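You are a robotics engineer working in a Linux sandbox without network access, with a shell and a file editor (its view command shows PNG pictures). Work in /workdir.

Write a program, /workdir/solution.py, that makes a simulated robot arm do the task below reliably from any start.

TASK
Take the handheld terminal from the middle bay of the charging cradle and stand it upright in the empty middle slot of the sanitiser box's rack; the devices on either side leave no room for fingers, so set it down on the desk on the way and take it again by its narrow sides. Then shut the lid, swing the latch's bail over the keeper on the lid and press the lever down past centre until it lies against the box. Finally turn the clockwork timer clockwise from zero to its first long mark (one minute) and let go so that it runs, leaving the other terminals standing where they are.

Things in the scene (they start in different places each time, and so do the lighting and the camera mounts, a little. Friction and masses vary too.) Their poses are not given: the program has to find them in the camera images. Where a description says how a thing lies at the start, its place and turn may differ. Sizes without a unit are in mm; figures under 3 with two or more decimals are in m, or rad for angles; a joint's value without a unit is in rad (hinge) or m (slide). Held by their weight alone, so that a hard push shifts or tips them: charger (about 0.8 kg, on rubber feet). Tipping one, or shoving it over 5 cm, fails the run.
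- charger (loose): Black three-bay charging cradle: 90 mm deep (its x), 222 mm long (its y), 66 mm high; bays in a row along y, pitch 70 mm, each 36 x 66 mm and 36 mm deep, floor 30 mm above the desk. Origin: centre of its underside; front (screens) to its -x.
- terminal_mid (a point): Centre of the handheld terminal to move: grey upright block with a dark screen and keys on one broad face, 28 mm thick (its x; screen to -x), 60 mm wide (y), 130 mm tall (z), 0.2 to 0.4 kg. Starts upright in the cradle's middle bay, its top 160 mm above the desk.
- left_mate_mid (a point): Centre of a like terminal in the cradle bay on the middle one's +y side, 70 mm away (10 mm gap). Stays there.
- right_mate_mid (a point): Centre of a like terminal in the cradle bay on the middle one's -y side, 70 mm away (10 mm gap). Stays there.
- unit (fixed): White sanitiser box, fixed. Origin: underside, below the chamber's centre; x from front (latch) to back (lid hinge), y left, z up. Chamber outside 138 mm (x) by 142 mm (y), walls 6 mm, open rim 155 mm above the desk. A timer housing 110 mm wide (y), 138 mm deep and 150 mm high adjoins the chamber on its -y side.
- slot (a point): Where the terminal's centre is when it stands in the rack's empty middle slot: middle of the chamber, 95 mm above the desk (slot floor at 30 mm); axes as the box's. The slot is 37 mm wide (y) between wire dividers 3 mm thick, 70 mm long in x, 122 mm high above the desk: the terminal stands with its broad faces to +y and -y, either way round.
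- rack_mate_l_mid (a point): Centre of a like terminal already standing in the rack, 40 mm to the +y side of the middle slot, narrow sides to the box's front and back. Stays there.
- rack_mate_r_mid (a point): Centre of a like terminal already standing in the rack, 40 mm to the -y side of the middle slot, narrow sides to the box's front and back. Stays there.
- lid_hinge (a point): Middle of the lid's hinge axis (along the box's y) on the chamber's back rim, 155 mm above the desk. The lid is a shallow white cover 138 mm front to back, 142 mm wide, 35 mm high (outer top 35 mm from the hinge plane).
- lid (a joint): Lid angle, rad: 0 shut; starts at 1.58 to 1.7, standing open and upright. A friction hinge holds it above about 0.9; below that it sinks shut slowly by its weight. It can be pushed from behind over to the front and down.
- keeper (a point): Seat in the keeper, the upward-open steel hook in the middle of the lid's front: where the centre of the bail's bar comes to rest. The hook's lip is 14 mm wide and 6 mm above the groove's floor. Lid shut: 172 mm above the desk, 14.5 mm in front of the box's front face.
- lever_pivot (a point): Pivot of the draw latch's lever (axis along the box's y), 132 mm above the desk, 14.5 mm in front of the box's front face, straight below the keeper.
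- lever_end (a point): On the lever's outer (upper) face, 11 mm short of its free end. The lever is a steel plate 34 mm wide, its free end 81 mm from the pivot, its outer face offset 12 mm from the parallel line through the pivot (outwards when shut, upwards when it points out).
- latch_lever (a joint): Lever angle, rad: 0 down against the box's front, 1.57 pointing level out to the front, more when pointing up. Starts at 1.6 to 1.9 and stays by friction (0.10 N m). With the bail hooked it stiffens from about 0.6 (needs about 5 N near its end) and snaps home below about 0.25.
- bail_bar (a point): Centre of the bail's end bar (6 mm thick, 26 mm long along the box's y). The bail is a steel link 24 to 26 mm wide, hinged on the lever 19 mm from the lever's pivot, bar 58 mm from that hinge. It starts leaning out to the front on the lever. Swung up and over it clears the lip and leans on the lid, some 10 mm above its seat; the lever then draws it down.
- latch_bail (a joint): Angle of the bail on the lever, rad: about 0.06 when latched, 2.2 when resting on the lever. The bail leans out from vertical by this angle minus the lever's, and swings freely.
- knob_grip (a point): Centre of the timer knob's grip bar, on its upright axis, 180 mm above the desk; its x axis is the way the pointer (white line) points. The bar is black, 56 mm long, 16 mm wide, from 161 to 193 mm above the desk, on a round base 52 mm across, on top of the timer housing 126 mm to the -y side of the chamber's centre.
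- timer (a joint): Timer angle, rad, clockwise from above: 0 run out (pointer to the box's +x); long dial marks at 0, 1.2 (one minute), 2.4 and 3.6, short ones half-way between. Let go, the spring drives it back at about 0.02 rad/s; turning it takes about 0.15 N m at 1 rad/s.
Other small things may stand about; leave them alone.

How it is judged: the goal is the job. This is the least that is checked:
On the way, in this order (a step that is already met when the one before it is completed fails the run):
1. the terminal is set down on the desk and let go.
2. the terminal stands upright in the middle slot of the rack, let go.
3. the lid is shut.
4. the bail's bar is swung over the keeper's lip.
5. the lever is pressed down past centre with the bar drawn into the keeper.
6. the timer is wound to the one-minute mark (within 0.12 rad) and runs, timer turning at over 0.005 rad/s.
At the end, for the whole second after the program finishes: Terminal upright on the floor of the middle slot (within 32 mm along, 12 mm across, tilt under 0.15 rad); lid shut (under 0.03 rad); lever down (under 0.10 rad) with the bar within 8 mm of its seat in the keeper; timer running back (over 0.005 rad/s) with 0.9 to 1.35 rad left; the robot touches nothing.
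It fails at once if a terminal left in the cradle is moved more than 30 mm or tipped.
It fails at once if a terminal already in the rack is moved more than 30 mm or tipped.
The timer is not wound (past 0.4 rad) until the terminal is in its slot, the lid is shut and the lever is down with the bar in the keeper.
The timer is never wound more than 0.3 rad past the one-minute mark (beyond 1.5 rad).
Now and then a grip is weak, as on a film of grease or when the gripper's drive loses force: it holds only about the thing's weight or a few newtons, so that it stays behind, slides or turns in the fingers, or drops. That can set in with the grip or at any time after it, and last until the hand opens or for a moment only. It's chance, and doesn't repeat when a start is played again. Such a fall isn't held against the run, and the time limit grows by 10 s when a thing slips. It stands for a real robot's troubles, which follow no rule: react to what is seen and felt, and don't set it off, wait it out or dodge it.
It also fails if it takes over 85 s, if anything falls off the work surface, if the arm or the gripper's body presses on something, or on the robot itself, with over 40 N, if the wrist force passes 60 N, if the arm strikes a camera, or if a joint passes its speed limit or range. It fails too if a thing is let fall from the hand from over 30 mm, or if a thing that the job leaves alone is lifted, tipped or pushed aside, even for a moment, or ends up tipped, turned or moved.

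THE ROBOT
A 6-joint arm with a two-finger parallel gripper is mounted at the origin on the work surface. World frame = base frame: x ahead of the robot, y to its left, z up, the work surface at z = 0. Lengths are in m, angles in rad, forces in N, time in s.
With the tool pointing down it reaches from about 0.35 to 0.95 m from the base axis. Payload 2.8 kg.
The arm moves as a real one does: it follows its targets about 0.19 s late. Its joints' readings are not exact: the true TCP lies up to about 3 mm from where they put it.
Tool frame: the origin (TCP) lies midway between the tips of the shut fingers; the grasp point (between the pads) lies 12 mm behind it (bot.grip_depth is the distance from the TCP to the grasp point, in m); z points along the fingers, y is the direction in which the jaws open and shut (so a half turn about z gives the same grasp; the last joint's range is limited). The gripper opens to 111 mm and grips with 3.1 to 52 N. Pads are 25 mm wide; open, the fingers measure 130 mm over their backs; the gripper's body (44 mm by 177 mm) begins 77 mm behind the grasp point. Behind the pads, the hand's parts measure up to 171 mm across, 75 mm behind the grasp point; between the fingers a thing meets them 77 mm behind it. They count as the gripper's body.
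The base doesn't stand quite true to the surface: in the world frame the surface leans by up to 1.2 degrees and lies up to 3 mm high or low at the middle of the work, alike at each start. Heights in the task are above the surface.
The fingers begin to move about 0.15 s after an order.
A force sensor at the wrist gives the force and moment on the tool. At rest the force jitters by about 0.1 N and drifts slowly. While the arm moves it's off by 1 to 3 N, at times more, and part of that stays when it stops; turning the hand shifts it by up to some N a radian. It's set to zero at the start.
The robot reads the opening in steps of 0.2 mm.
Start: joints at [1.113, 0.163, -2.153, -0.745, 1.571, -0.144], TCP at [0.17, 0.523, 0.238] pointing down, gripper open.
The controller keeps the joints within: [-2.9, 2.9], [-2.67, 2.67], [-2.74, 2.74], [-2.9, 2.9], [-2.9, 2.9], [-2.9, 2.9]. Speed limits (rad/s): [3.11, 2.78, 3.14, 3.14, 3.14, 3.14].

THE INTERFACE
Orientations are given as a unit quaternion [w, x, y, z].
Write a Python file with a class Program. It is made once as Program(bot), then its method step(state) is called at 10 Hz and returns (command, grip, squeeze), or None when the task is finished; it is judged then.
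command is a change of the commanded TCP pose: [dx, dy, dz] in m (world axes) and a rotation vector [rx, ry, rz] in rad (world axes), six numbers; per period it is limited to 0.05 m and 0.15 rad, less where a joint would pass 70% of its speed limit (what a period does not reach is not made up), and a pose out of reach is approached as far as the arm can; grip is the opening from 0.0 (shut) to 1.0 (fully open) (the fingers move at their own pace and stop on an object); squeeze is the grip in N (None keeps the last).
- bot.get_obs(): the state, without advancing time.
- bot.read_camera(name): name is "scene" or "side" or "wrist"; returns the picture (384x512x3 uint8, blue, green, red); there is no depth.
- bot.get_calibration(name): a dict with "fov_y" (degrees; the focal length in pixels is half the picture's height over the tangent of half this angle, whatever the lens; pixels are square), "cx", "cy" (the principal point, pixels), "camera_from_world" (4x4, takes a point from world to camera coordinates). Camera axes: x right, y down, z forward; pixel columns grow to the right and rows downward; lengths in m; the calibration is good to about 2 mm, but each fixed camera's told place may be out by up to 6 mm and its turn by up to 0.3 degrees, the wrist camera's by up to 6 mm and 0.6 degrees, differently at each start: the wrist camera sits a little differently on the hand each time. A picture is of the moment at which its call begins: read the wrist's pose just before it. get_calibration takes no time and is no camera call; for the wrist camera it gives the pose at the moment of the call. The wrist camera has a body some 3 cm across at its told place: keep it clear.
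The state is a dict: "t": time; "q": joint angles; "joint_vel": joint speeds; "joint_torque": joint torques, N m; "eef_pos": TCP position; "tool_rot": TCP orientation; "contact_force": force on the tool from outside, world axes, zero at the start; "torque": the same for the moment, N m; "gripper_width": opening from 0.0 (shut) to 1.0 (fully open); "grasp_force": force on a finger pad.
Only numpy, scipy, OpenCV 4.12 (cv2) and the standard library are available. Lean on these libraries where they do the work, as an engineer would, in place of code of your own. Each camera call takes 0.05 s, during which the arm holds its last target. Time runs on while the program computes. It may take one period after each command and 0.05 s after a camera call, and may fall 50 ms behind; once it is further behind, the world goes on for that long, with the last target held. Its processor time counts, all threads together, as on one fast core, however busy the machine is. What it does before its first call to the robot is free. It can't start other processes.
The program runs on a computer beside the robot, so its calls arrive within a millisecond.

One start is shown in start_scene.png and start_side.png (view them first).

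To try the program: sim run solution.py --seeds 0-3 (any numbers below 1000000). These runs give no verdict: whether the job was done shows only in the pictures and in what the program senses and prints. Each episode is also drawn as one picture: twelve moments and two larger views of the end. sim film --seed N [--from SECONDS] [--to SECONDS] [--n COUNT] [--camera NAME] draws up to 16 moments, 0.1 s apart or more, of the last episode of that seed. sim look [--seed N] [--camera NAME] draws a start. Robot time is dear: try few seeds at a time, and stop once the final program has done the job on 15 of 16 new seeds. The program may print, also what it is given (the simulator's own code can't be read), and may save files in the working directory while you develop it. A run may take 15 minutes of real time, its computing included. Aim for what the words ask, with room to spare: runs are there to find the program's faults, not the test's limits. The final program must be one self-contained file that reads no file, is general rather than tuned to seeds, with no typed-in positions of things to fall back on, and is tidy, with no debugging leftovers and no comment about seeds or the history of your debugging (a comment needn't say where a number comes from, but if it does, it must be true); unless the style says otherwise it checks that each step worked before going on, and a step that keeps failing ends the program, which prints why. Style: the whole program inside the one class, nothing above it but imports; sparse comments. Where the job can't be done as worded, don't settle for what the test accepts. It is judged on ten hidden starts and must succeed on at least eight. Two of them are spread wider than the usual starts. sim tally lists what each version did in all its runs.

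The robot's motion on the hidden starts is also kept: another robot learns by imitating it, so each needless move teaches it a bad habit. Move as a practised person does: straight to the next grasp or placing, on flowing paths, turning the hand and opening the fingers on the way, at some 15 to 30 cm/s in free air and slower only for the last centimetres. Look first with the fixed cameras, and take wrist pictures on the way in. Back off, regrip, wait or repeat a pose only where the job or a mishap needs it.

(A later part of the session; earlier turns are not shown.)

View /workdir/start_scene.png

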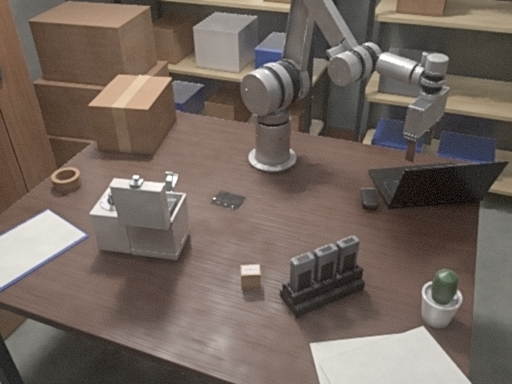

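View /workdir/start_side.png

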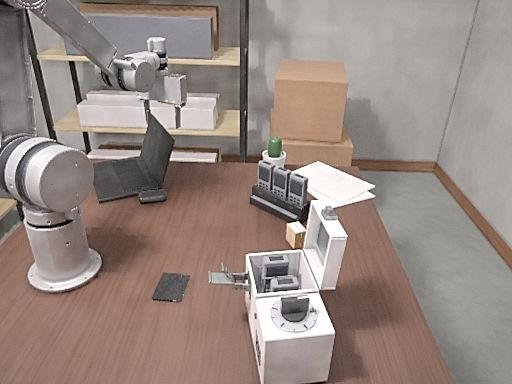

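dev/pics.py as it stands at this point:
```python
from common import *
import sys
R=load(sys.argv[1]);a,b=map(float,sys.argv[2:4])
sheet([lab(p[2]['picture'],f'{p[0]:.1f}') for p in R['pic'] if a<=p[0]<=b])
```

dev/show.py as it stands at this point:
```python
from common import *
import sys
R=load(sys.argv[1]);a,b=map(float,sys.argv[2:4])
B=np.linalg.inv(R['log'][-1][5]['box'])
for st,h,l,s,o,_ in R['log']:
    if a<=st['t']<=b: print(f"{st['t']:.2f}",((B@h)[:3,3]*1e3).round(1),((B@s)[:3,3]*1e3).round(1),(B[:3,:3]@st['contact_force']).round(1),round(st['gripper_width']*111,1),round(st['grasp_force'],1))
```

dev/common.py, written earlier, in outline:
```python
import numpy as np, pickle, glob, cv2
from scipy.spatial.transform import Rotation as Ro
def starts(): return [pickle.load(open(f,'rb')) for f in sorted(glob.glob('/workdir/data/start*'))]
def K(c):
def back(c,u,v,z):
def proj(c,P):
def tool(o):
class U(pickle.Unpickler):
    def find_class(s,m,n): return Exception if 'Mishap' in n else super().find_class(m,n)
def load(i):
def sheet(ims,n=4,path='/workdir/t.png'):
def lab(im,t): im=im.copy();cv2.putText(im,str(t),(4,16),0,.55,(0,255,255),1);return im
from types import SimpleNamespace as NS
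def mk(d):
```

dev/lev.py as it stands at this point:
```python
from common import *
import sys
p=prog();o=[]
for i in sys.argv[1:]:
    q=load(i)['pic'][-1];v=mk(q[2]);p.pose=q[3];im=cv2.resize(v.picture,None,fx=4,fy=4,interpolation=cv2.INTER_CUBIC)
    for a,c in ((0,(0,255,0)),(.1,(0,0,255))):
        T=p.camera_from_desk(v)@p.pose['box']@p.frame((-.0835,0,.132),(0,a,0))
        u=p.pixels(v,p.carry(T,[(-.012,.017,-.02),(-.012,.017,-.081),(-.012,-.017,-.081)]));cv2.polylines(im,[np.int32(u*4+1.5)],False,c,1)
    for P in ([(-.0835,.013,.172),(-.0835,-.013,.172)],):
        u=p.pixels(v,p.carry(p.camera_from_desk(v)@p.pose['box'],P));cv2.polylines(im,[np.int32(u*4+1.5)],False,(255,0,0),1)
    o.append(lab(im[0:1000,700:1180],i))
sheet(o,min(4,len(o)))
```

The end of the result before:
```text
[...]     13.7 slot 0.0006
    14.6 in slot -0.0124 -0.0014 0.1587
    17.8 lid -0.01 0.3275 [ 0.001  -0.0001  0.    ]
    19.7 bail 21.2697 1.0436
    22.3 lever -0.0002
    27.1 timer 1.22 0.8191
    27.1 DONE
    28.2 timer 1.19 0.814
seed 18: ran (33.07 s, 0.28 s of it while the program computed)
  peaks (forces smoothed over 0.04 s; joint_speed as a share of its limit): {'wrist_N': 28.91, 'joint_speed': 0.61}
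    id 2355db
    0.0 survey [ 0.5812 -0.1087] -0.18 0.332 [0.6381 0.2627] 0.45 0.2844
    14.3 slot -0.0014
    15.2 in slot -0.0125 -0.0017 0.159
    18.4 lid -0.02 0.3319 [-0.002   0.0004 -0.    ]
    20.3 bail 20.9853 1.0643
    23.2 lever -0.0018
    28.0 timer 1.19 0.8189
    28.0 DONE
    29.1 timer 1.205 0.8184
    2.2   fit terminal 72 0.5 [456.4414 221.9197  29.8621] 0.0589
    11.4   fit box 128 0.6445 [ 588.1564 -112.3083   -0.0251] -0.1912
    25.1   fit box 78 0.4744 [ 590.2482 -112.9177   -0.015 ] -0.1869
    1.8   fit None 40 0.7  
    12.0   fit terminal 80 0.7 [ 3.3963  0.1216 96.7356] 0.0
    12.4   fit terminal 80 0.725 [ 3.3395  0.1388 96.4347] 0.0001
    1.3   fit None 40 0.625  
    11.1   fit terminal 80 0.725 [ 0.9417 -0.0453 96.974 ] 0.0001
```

```bash
cd /workdir/dev && python3 pics.py 4fc915 1 35; python3 show.py 4fc915 16.8 20.2; cat > t17.py <<'E'
from common import *
import sys
p=prog()
for i in sys.argv[1:]:
    R=load(i);o=[]
    for t,n,d,pose in R['pic'][-3:-1]:
        v=mk(d);p.pose=dict(pose);p.covariance=np.eye(18)*1e-9
        K=p.pose['box']@p.frame((0,-.126,0),(0,0,-1.2))
        p.expect('terminal',K,(.002,.002,.0001,1e-4,1e-4,.1))
        E=np.vstack([p.pointer,p.rectangle((0,0,.1925),.028,.008,-1,0,20,(1,3))])
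        ok=p.refine(v,p.pointer,'terminal',spans=(5,3,2));o+=[round(t,2),ok,round(p.heading(p.pose['box'])-p.heading(p.pose['terminal']),4)]
    print(i,*o)
E
python3 t17.py 4fc915 604efc c7e43c 2355db a8761f
```

View /workdir/t.png

```text
16.83 [ 92.1   4.7 271.4] [ 44.5  -1.2 266. ] [ 3.9 -2.3  0.1] 0.4 1.5
16.93 [ 75.1   5.1 272.3] [ 28.4  -1.2 259.3] [ 1.9 -2.4 -0.9] 0.4 1.3
17.03 [ 58.2   5.  270.4] [ 13.5  -1.2 250.3] [ 3.7 -1.1  0.9] 0.4 1.1
17.13 [ 41.8   5.  265.9] [  0.   -1.2 239.2] [3.1 0.3 1.4] 0.4 1.1
17.23 [ 26.3   4.9 259.1] [-11.6  -1.2 226.1] [ 0.  -0.8  2.7] 0.4 1.2
17.33 [ 11.9   4.8 250. ] [-25.5  -1.1 216.9] [-1.8 -1.6  3.9] 0.4 1.1
17.43 [ -1.3   4.7 238.5] [-42.4  -1.1 212. ] [-1.5  0.1  2. ] 0.4 1.0
17.53 [-15.    4.7 226.2] [-62.9  -1.1 212.1] [ 0.9 -0.4 -0.6] 0.4 0.3
17.63 [-30.8   4.6 216.7] [-83.5  -1.1 212.1] [-0.   0.4  0.9] 0.4 0.0
17.73 [-49.    4.5 212.2] [-104.    -1.1  212.2] [-0.6 -0.1 -0.8] 0.4 0.0
17.83 [-68.3   4.2 211.9] [-124.5   -1.1  212.3] [ 0.6 -0.5 -1.4] 0.4 0.0
17.93 [-88.3   4.  212.6] [-145.    -1.1  212.3] [-0.8  0.2  1.1] 0.4 0.0
18.03 [-108.7    3.8  212.8] [-156.2   -1.1  212.9] [-0.3 -0.6  1.5] 0.4 0.0
18.18 [-135.5    3.6  213.9] [-158.1   -1.1  214. ] [-0.2 -1.2 -1.3] 0.4 0.0
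18.28 [-146.8    3.3  214.6] [-150.6   -1.1  215.7] [-0.9  0.6 -0.7] 0.4 0.0
18.38 [-153.2    2.3  215.3] [-143.1   -1.1  217.3] [-0.3 -0.5 -0.3] 0.4 0.0
18.48 [-153.4    1.3  216.2] [-135.6   -1.1  218.9] [ 0.6 -0.2  1.2] 0.4 0.0
18.58 [-148.8    0.5  218.4] [-128.1   -1.1  220.5] [-1.4 -0.7 -0.4] 0.4 0.0
18.68 [-141.2   -1.   219.9] [-120.6   -1.1  222.1] [1.1 0.4 1.5] 0.4 0.0
18.78 [-133.9   -2.5  220.1] [-113.1   -1.1  223.8] [-0.9 -0.1  0.3] 0.4 0.0
18.88 [-126.4   -3.4  221.2] [-108.1   -1.1  224.9] [-2.4  0.6 -0.6] 0.4 0.0
18.98 [-118.9   -2.8  222.9] [-105.6   -1.1  225.4] [-0.4 -1.9  0.6] 0.4 0.0
19.08 [-112.6   -1.9  224.2] [-105.6   -1.1  225.4] [ 0.1  0.  -0.1] 0.4 0.0
19.18 [-108.4   -1.3  225.1] [-110.5   -1.   224.3] [ 0.4 -0.8  1. ] 0.4 0.0
19.33 [-106.3   -0.8  225.6] [-120.4   -0.8  222. ] [-0.5  0.   0.4] 0.4 0.0
19.43 [-106.4   -0.8  225.5] [-135.3   -0.6  218.7] [ 0.8 -0.2  1.3] 0.4 0.0
19.53 [-113.9    0.5  221.2] [-150.1   -0.3  215.3] [ 1.4  0.8 -0.8] 0.4 0.0
19.63 [-125.9    2.5  218.4] [-160.3   -0.1  209.5] [0.8 0.2 0. ] 0.4 0.0
19.73 [-138.9    3.6  216.8] [-165.8   -0.   201.2] [-0.9 -0.5  0.1] 0.4 0.0
19.83 [-150.5    3.8  213.8] [-166.5    0.   190.5] [-1.3 -1.1  1. ] 0.4 0.0
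19.93 [-158.6    3.8  208.8] [-167.2    0.   179.8] [-1.  -0.3  0.9] 0.4 0.0
20.03 [-162.1    3.7  203.2] [-164.3   -0.   172.6] [-0.1 -0.8  1.2] 0.4 0.0
20.18 [-165.2    3.8  188.2] [-157.7   -0.   169. ] [ 0.  -0.2  0. ] 0.4 0.0
4fc915 28.68 True 1.2003 29.73 True 1.1962
604efc 29.58 True 1.1994 30.63 True 1.1984
c7e43c 27.13 True 1.2206 28.18 True 1.204
2355db 28.02 True 1.196 29.07 True 1.1891
a8761f 28.84 True 1.2178 29.89 True 1.1953
```

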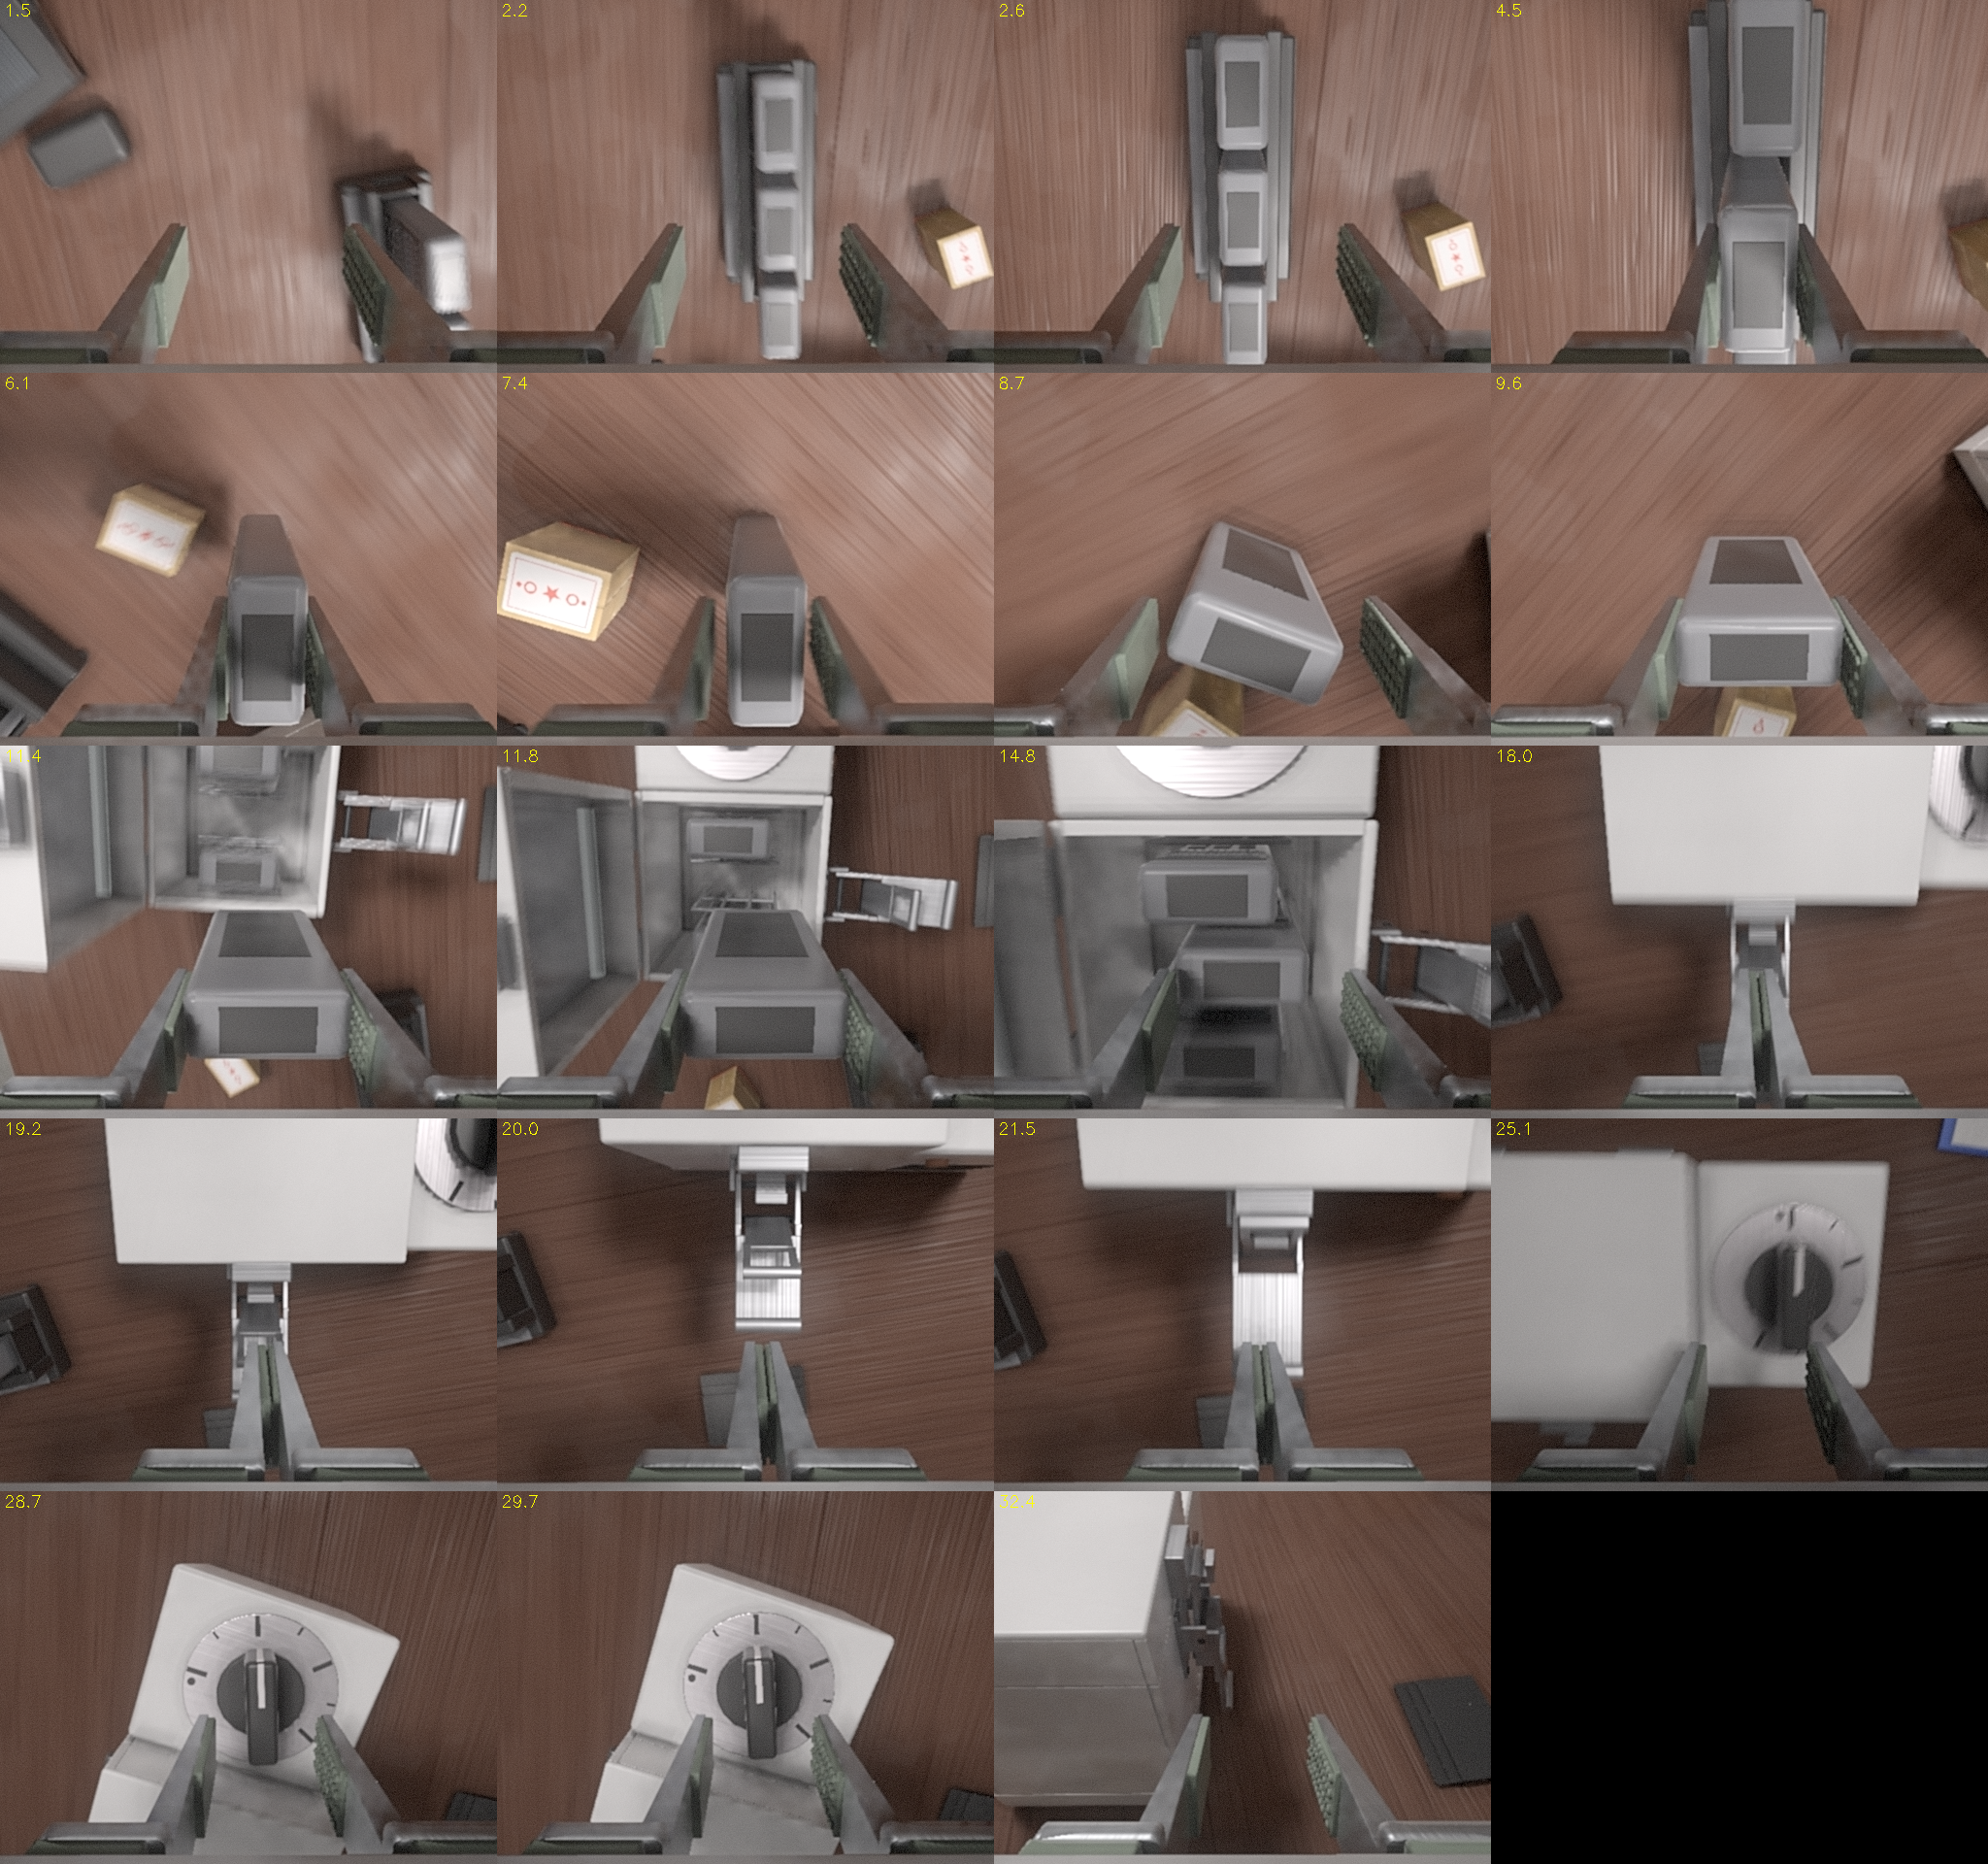

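```bash
cd /workdir/dev && cat > t18.py <<'E'
from common import *
import sys
p=prog()
def rect(v,z,h,s):
    x,y=np.meshgrid(np.arange(-h,h,s),np.arange(-h,h,s));T=p.camera_from_desk(v)@p.pose['box']@p.frame((0,-.126,0),(0,0,-1.2))
    return np.nan_to_num(p.sample(v.maps[0],*p.pixels(v,p.carry(T,np.dstack([x,y,0*x+z]))).transpose(2,0,1))),x,y
def ecc(V,z,h,s,mask):
    (a,x,y),(b,_,_)=[rect(v,z,h,s) for v in V];W=np.eye(2,3,dtype=np.float32)
    c,W=cv2.findTransformECC(a,b,W,cv2.MOTION_EUCLIDEAN,(3,200,1e-7),np.uint8(mask(x,y)),3);return np.arctan2(W[1,0],W[0,0]),c
for i in sys.argv[1:]:
    R=load(i);P=R['pic'][-3:-1];p.pose=P[0][3];V=[mk(x[2]) for x in P]
    k=ecc(V,.1925,.035,.0002,lambda x,y:(abs(x)<.029)&(abs(y)<.0095));d=ecc(V,.152,.07,.0003,lambda x,y:(np.hypot(x,y)>.034)&(x>-.005))
    print(i,'rate',round((k[0]-d[0])/(P[1][0]-P[0][0]),4),np.round(k,4),np.round(d,4))
E
python3 t18.py 4fc915 604efc c7e43c 2355db a8761f 19555.962; python3 lev.py 4fc915 604efc c7e43c 2355db a8761f 19555.962
```

View /workdir/t.png

```text
4fc915 rate 0.0213 [0.0221 0.9833] [-0.0002  0.9588]
604efc rate 0.0223 [0.0226 0.9906] [-0.0008  0.9727]
c7e43c rate 0.0219 [0.0228 0.988 ] [-0.0003  0.9836]
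2355db rate 0.0227 [0.0225 0.9783] [-0.0014  0.9667]
a8761f rate 0.0196 [0.0208 0.9886] [0.0003 0.9646]
19555.962 rate 0.0262 [0.0246 0.984 ] [-0.003   0.9654]
```

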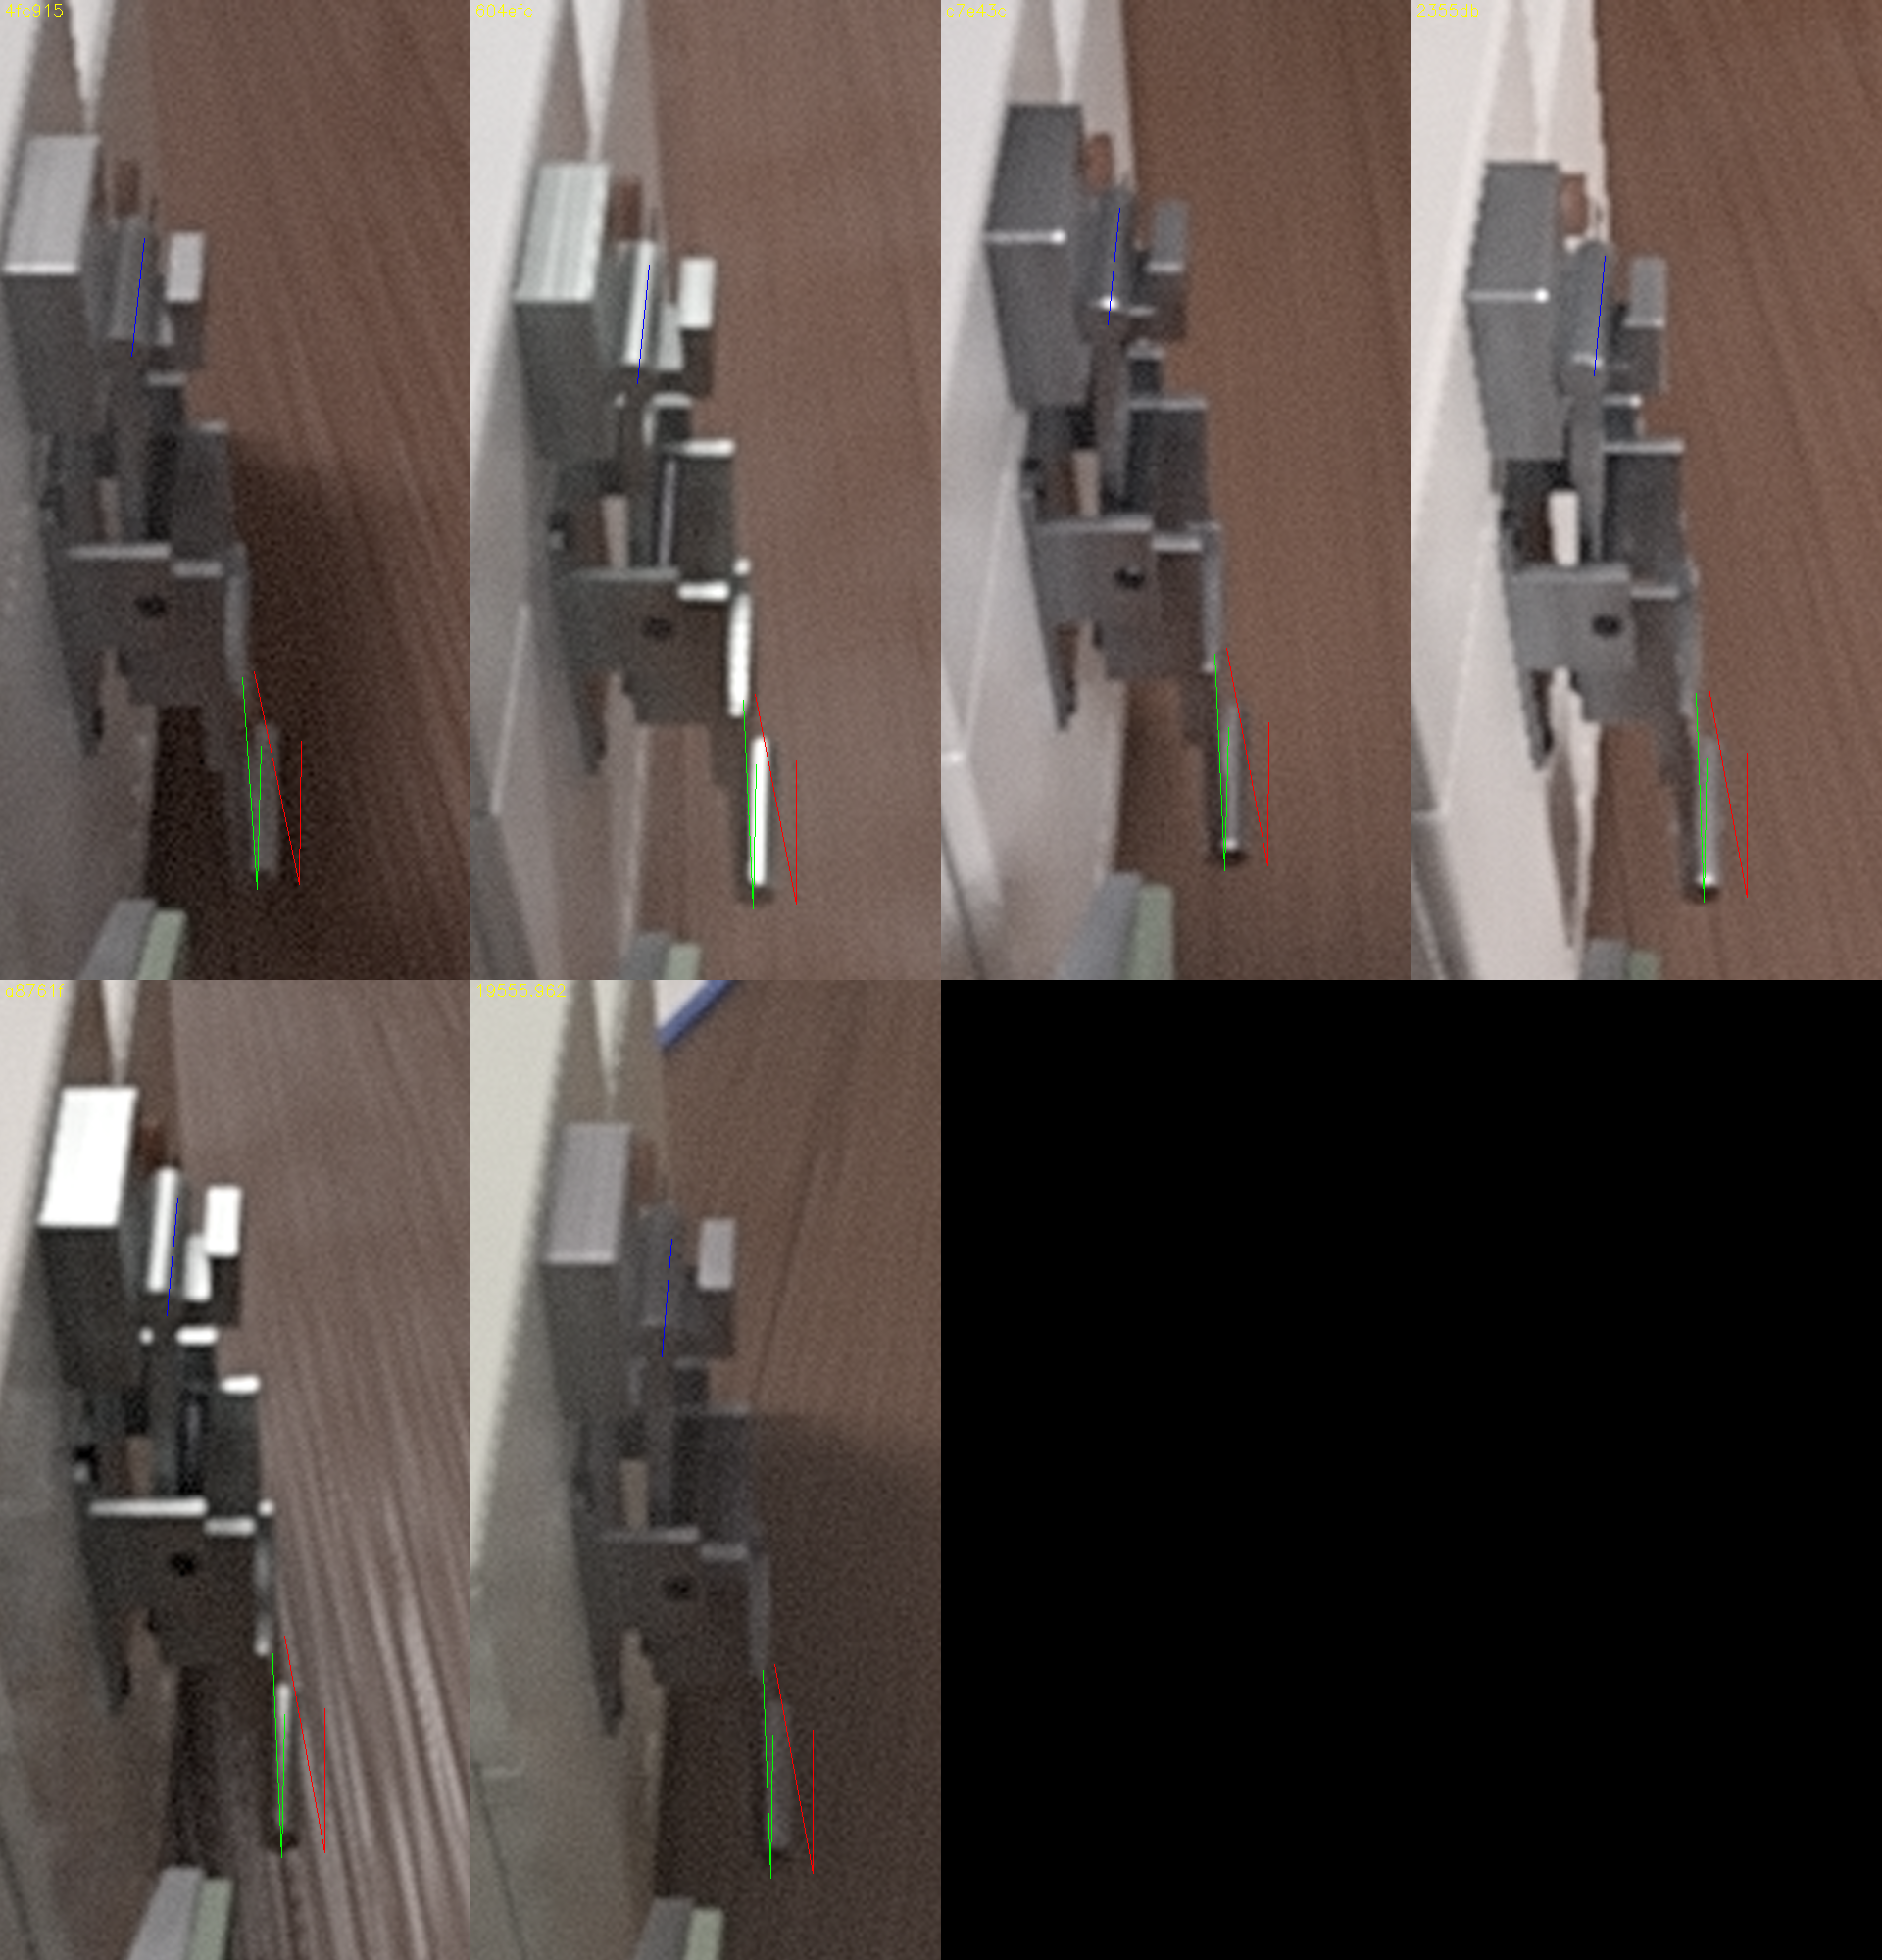

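```bash
cd /workdir/dev && cat > t19.py <<'E'
from common import *
import sys
p=prog()
def bar(v,angle):
    x,y=np.meshgrid(np.arange(-.022,.022,.0003),np.arange(-.007,.007,.0003));T=p.camera_from_desk(v)@p.pose['box']@p.frame((0,-.126,.1925),(0,0,-angle))
    im=p.sample(v.maps[0],*p.pixels(v,p.carry(T,np.dstack([x,y,0*x]))).transpose(2,0,1));return im
for i in sys.argv[1:]:
    R=load(i);P=R['pic'][-3:-1];p.pose=P[0][3];V=[mk(x[2]) for x in P]
    o=[]
    for v in V:
        x,y=np.meshgrid(np.arange(-.024,.024,.0003),np.arange(-.012,.012,.0003));T=p.camera_from_desk(v)@p.pose['box']@p.frame((0,-.126,.1925),(0,0,-1.2))
        im=p.sample(v.maps[0],*p.pixels(v,p.carry(T,np.dstack([x,y,0*x]))).transpose(2,0,1));gy,gx=np.gradient(cv2.GaussianBlur(im,(0,0),2));o.append(np.angle(np.sum((gy+1j*gx)**2))/2)
    s=[]
    A=np.arange(-.02,.05,.001)
    def patch(v,a,m):
        x,y=np.meshgrid(np.arange(-.028-m,.028+m,.0002),np.arange(-.009-m,.009+m,.0002));T=p.camera_from_desk(v)@p.pose['box']@p.frame((0,-.126,.1925),(0,0,-a))
        return p.sample(v.maps[0],*p.pixels(v,p.carry(T,np.dstack([x,y,0*x]))).transpose(2,0,1))
    a=patch(V[0],1.2,0);s=[cv2.matchTemplate(patch(V[1],1.2-d,.002),a,cv2.TM_CCOEFF_NORMED).max() for d in A]
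    print(i,np.round(o,4),round(o[0]-o[1],4),round(A[np.argmax(s)],4))
E
python3 t19.py 4fc915 604efc c7e43c 2355db a8761f 19555.962; python3 show.py 2355db 26.5 28.6
```

```text
4fc915 [0.0222 0.0226] -0.0004 0.02
604efc [0.035  0.0143] 0.0207 0.022
c7e43c [0.0342 0.0097] 0.0244 0.022
2355db [ 0.0041 -0.0053] 0.0094 0.022
a8761f [0.0243 0.0072] 0.0171 0.021
19555.962 [ 0.0197 -0.0032] 0.023 0.023
26.52 [   0.3 -125.4  172.1] [   0. -126.  171.] [-6.2  9.5  9.6] 15.9 12.0
26.62 [   0.3 -125.5  172.2] [   0. -126.  171.] [-6.8  7.8 10.3] 15.9 12.0
26.73 [   0.3 -125.5  172.1] [   0. -126.  171.] [-5.9  8.5  9.7] 15.9 12.0
26.82 [   0.3 -125.5  172.1] [   0. -126.  171.] [-5.   8.3  9.6] 15.9 12.0
26.93 [   0.3 -125.5  172.1] [   0. -126.  171.] [-7.   9.  10.3] 15.9 12.0
27.02 [   0.2 -125.5  172.1] [   0. -126.  171.] [-7.9  8.7 10.6] 15.9 12.0
27.12 [   0.2 -125.5  172.1] [   0. -126.  171.] [-7.8  8.4 10.3] 15.9 16.0
27.23 [   0.  -126.3  172.1] [   0. -126.  171.] [ 0.8 -0.2 -0.4] 18.6 0.0
27.32 [  -0.1 -126.3  172.1] [   0.  -126.   175.5] [ 0.3 -0.3  0.2] 29.4 0.0
27.43 [  -0.  -126.3  172.1] [   0.  -126.   184.5] [ 0.7 -0.  -0. ] 39.6 0.0
27.52 [  -0.2 -126.2  171.9] [   0. -126.  198.] [ 1.3 -0.8  0.5] 41.8 0.0
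27.62 [  -3.8 -124.9  171.6] [   0.  -126.   211.5] [ 0.9  0.7 -1.5] 42.0 0.0
27.73 [  -3.  -125.   182.9] [  -0.  -126.   220.5] [ 1.7 -0.2  0.8] 42.0 0.0
27.82 [  -1.5 -125.5  198.1] [   0. -126.  225.] [ 2.4  0.4 -0. ] 42.0 0.0
27.93 [  -1.  -125.6  210.7] [   0. -126.  225.] [ 0.6  0.4 -0.4] 42.0 0.0
28.02 [  -0.6 -125.7  219.3] [   0. -126.  225.] [ 1.3 -0.   0.1] 42.0 0.0
28.18 [  -0.3 -125.8  223.9] [   0. -126.  225.] [ 0.5  0.2 -0. ] 42.0 0.0
28.27 [  -0.4 -125.7  223.9] [   0. -126.  225.] [ 0.5 -0.2 -0.3] 42.0 0.0
28.38 [  -0.3 -125.7  224. ] [   0. -126.  225.] [ 0.2 -0.  -0.4] 42.0 0.0
28.48 [  -0.3 -125.8  224.3] [   0. -126.  225.] [ 0.7 -0.3 -0.3] 42.0 0.0
28.57 [  -0.1 -125.8  225.1] [   0. -126.  225.] [ 0.5  0.4 -0.2] 42.0 0.0
```

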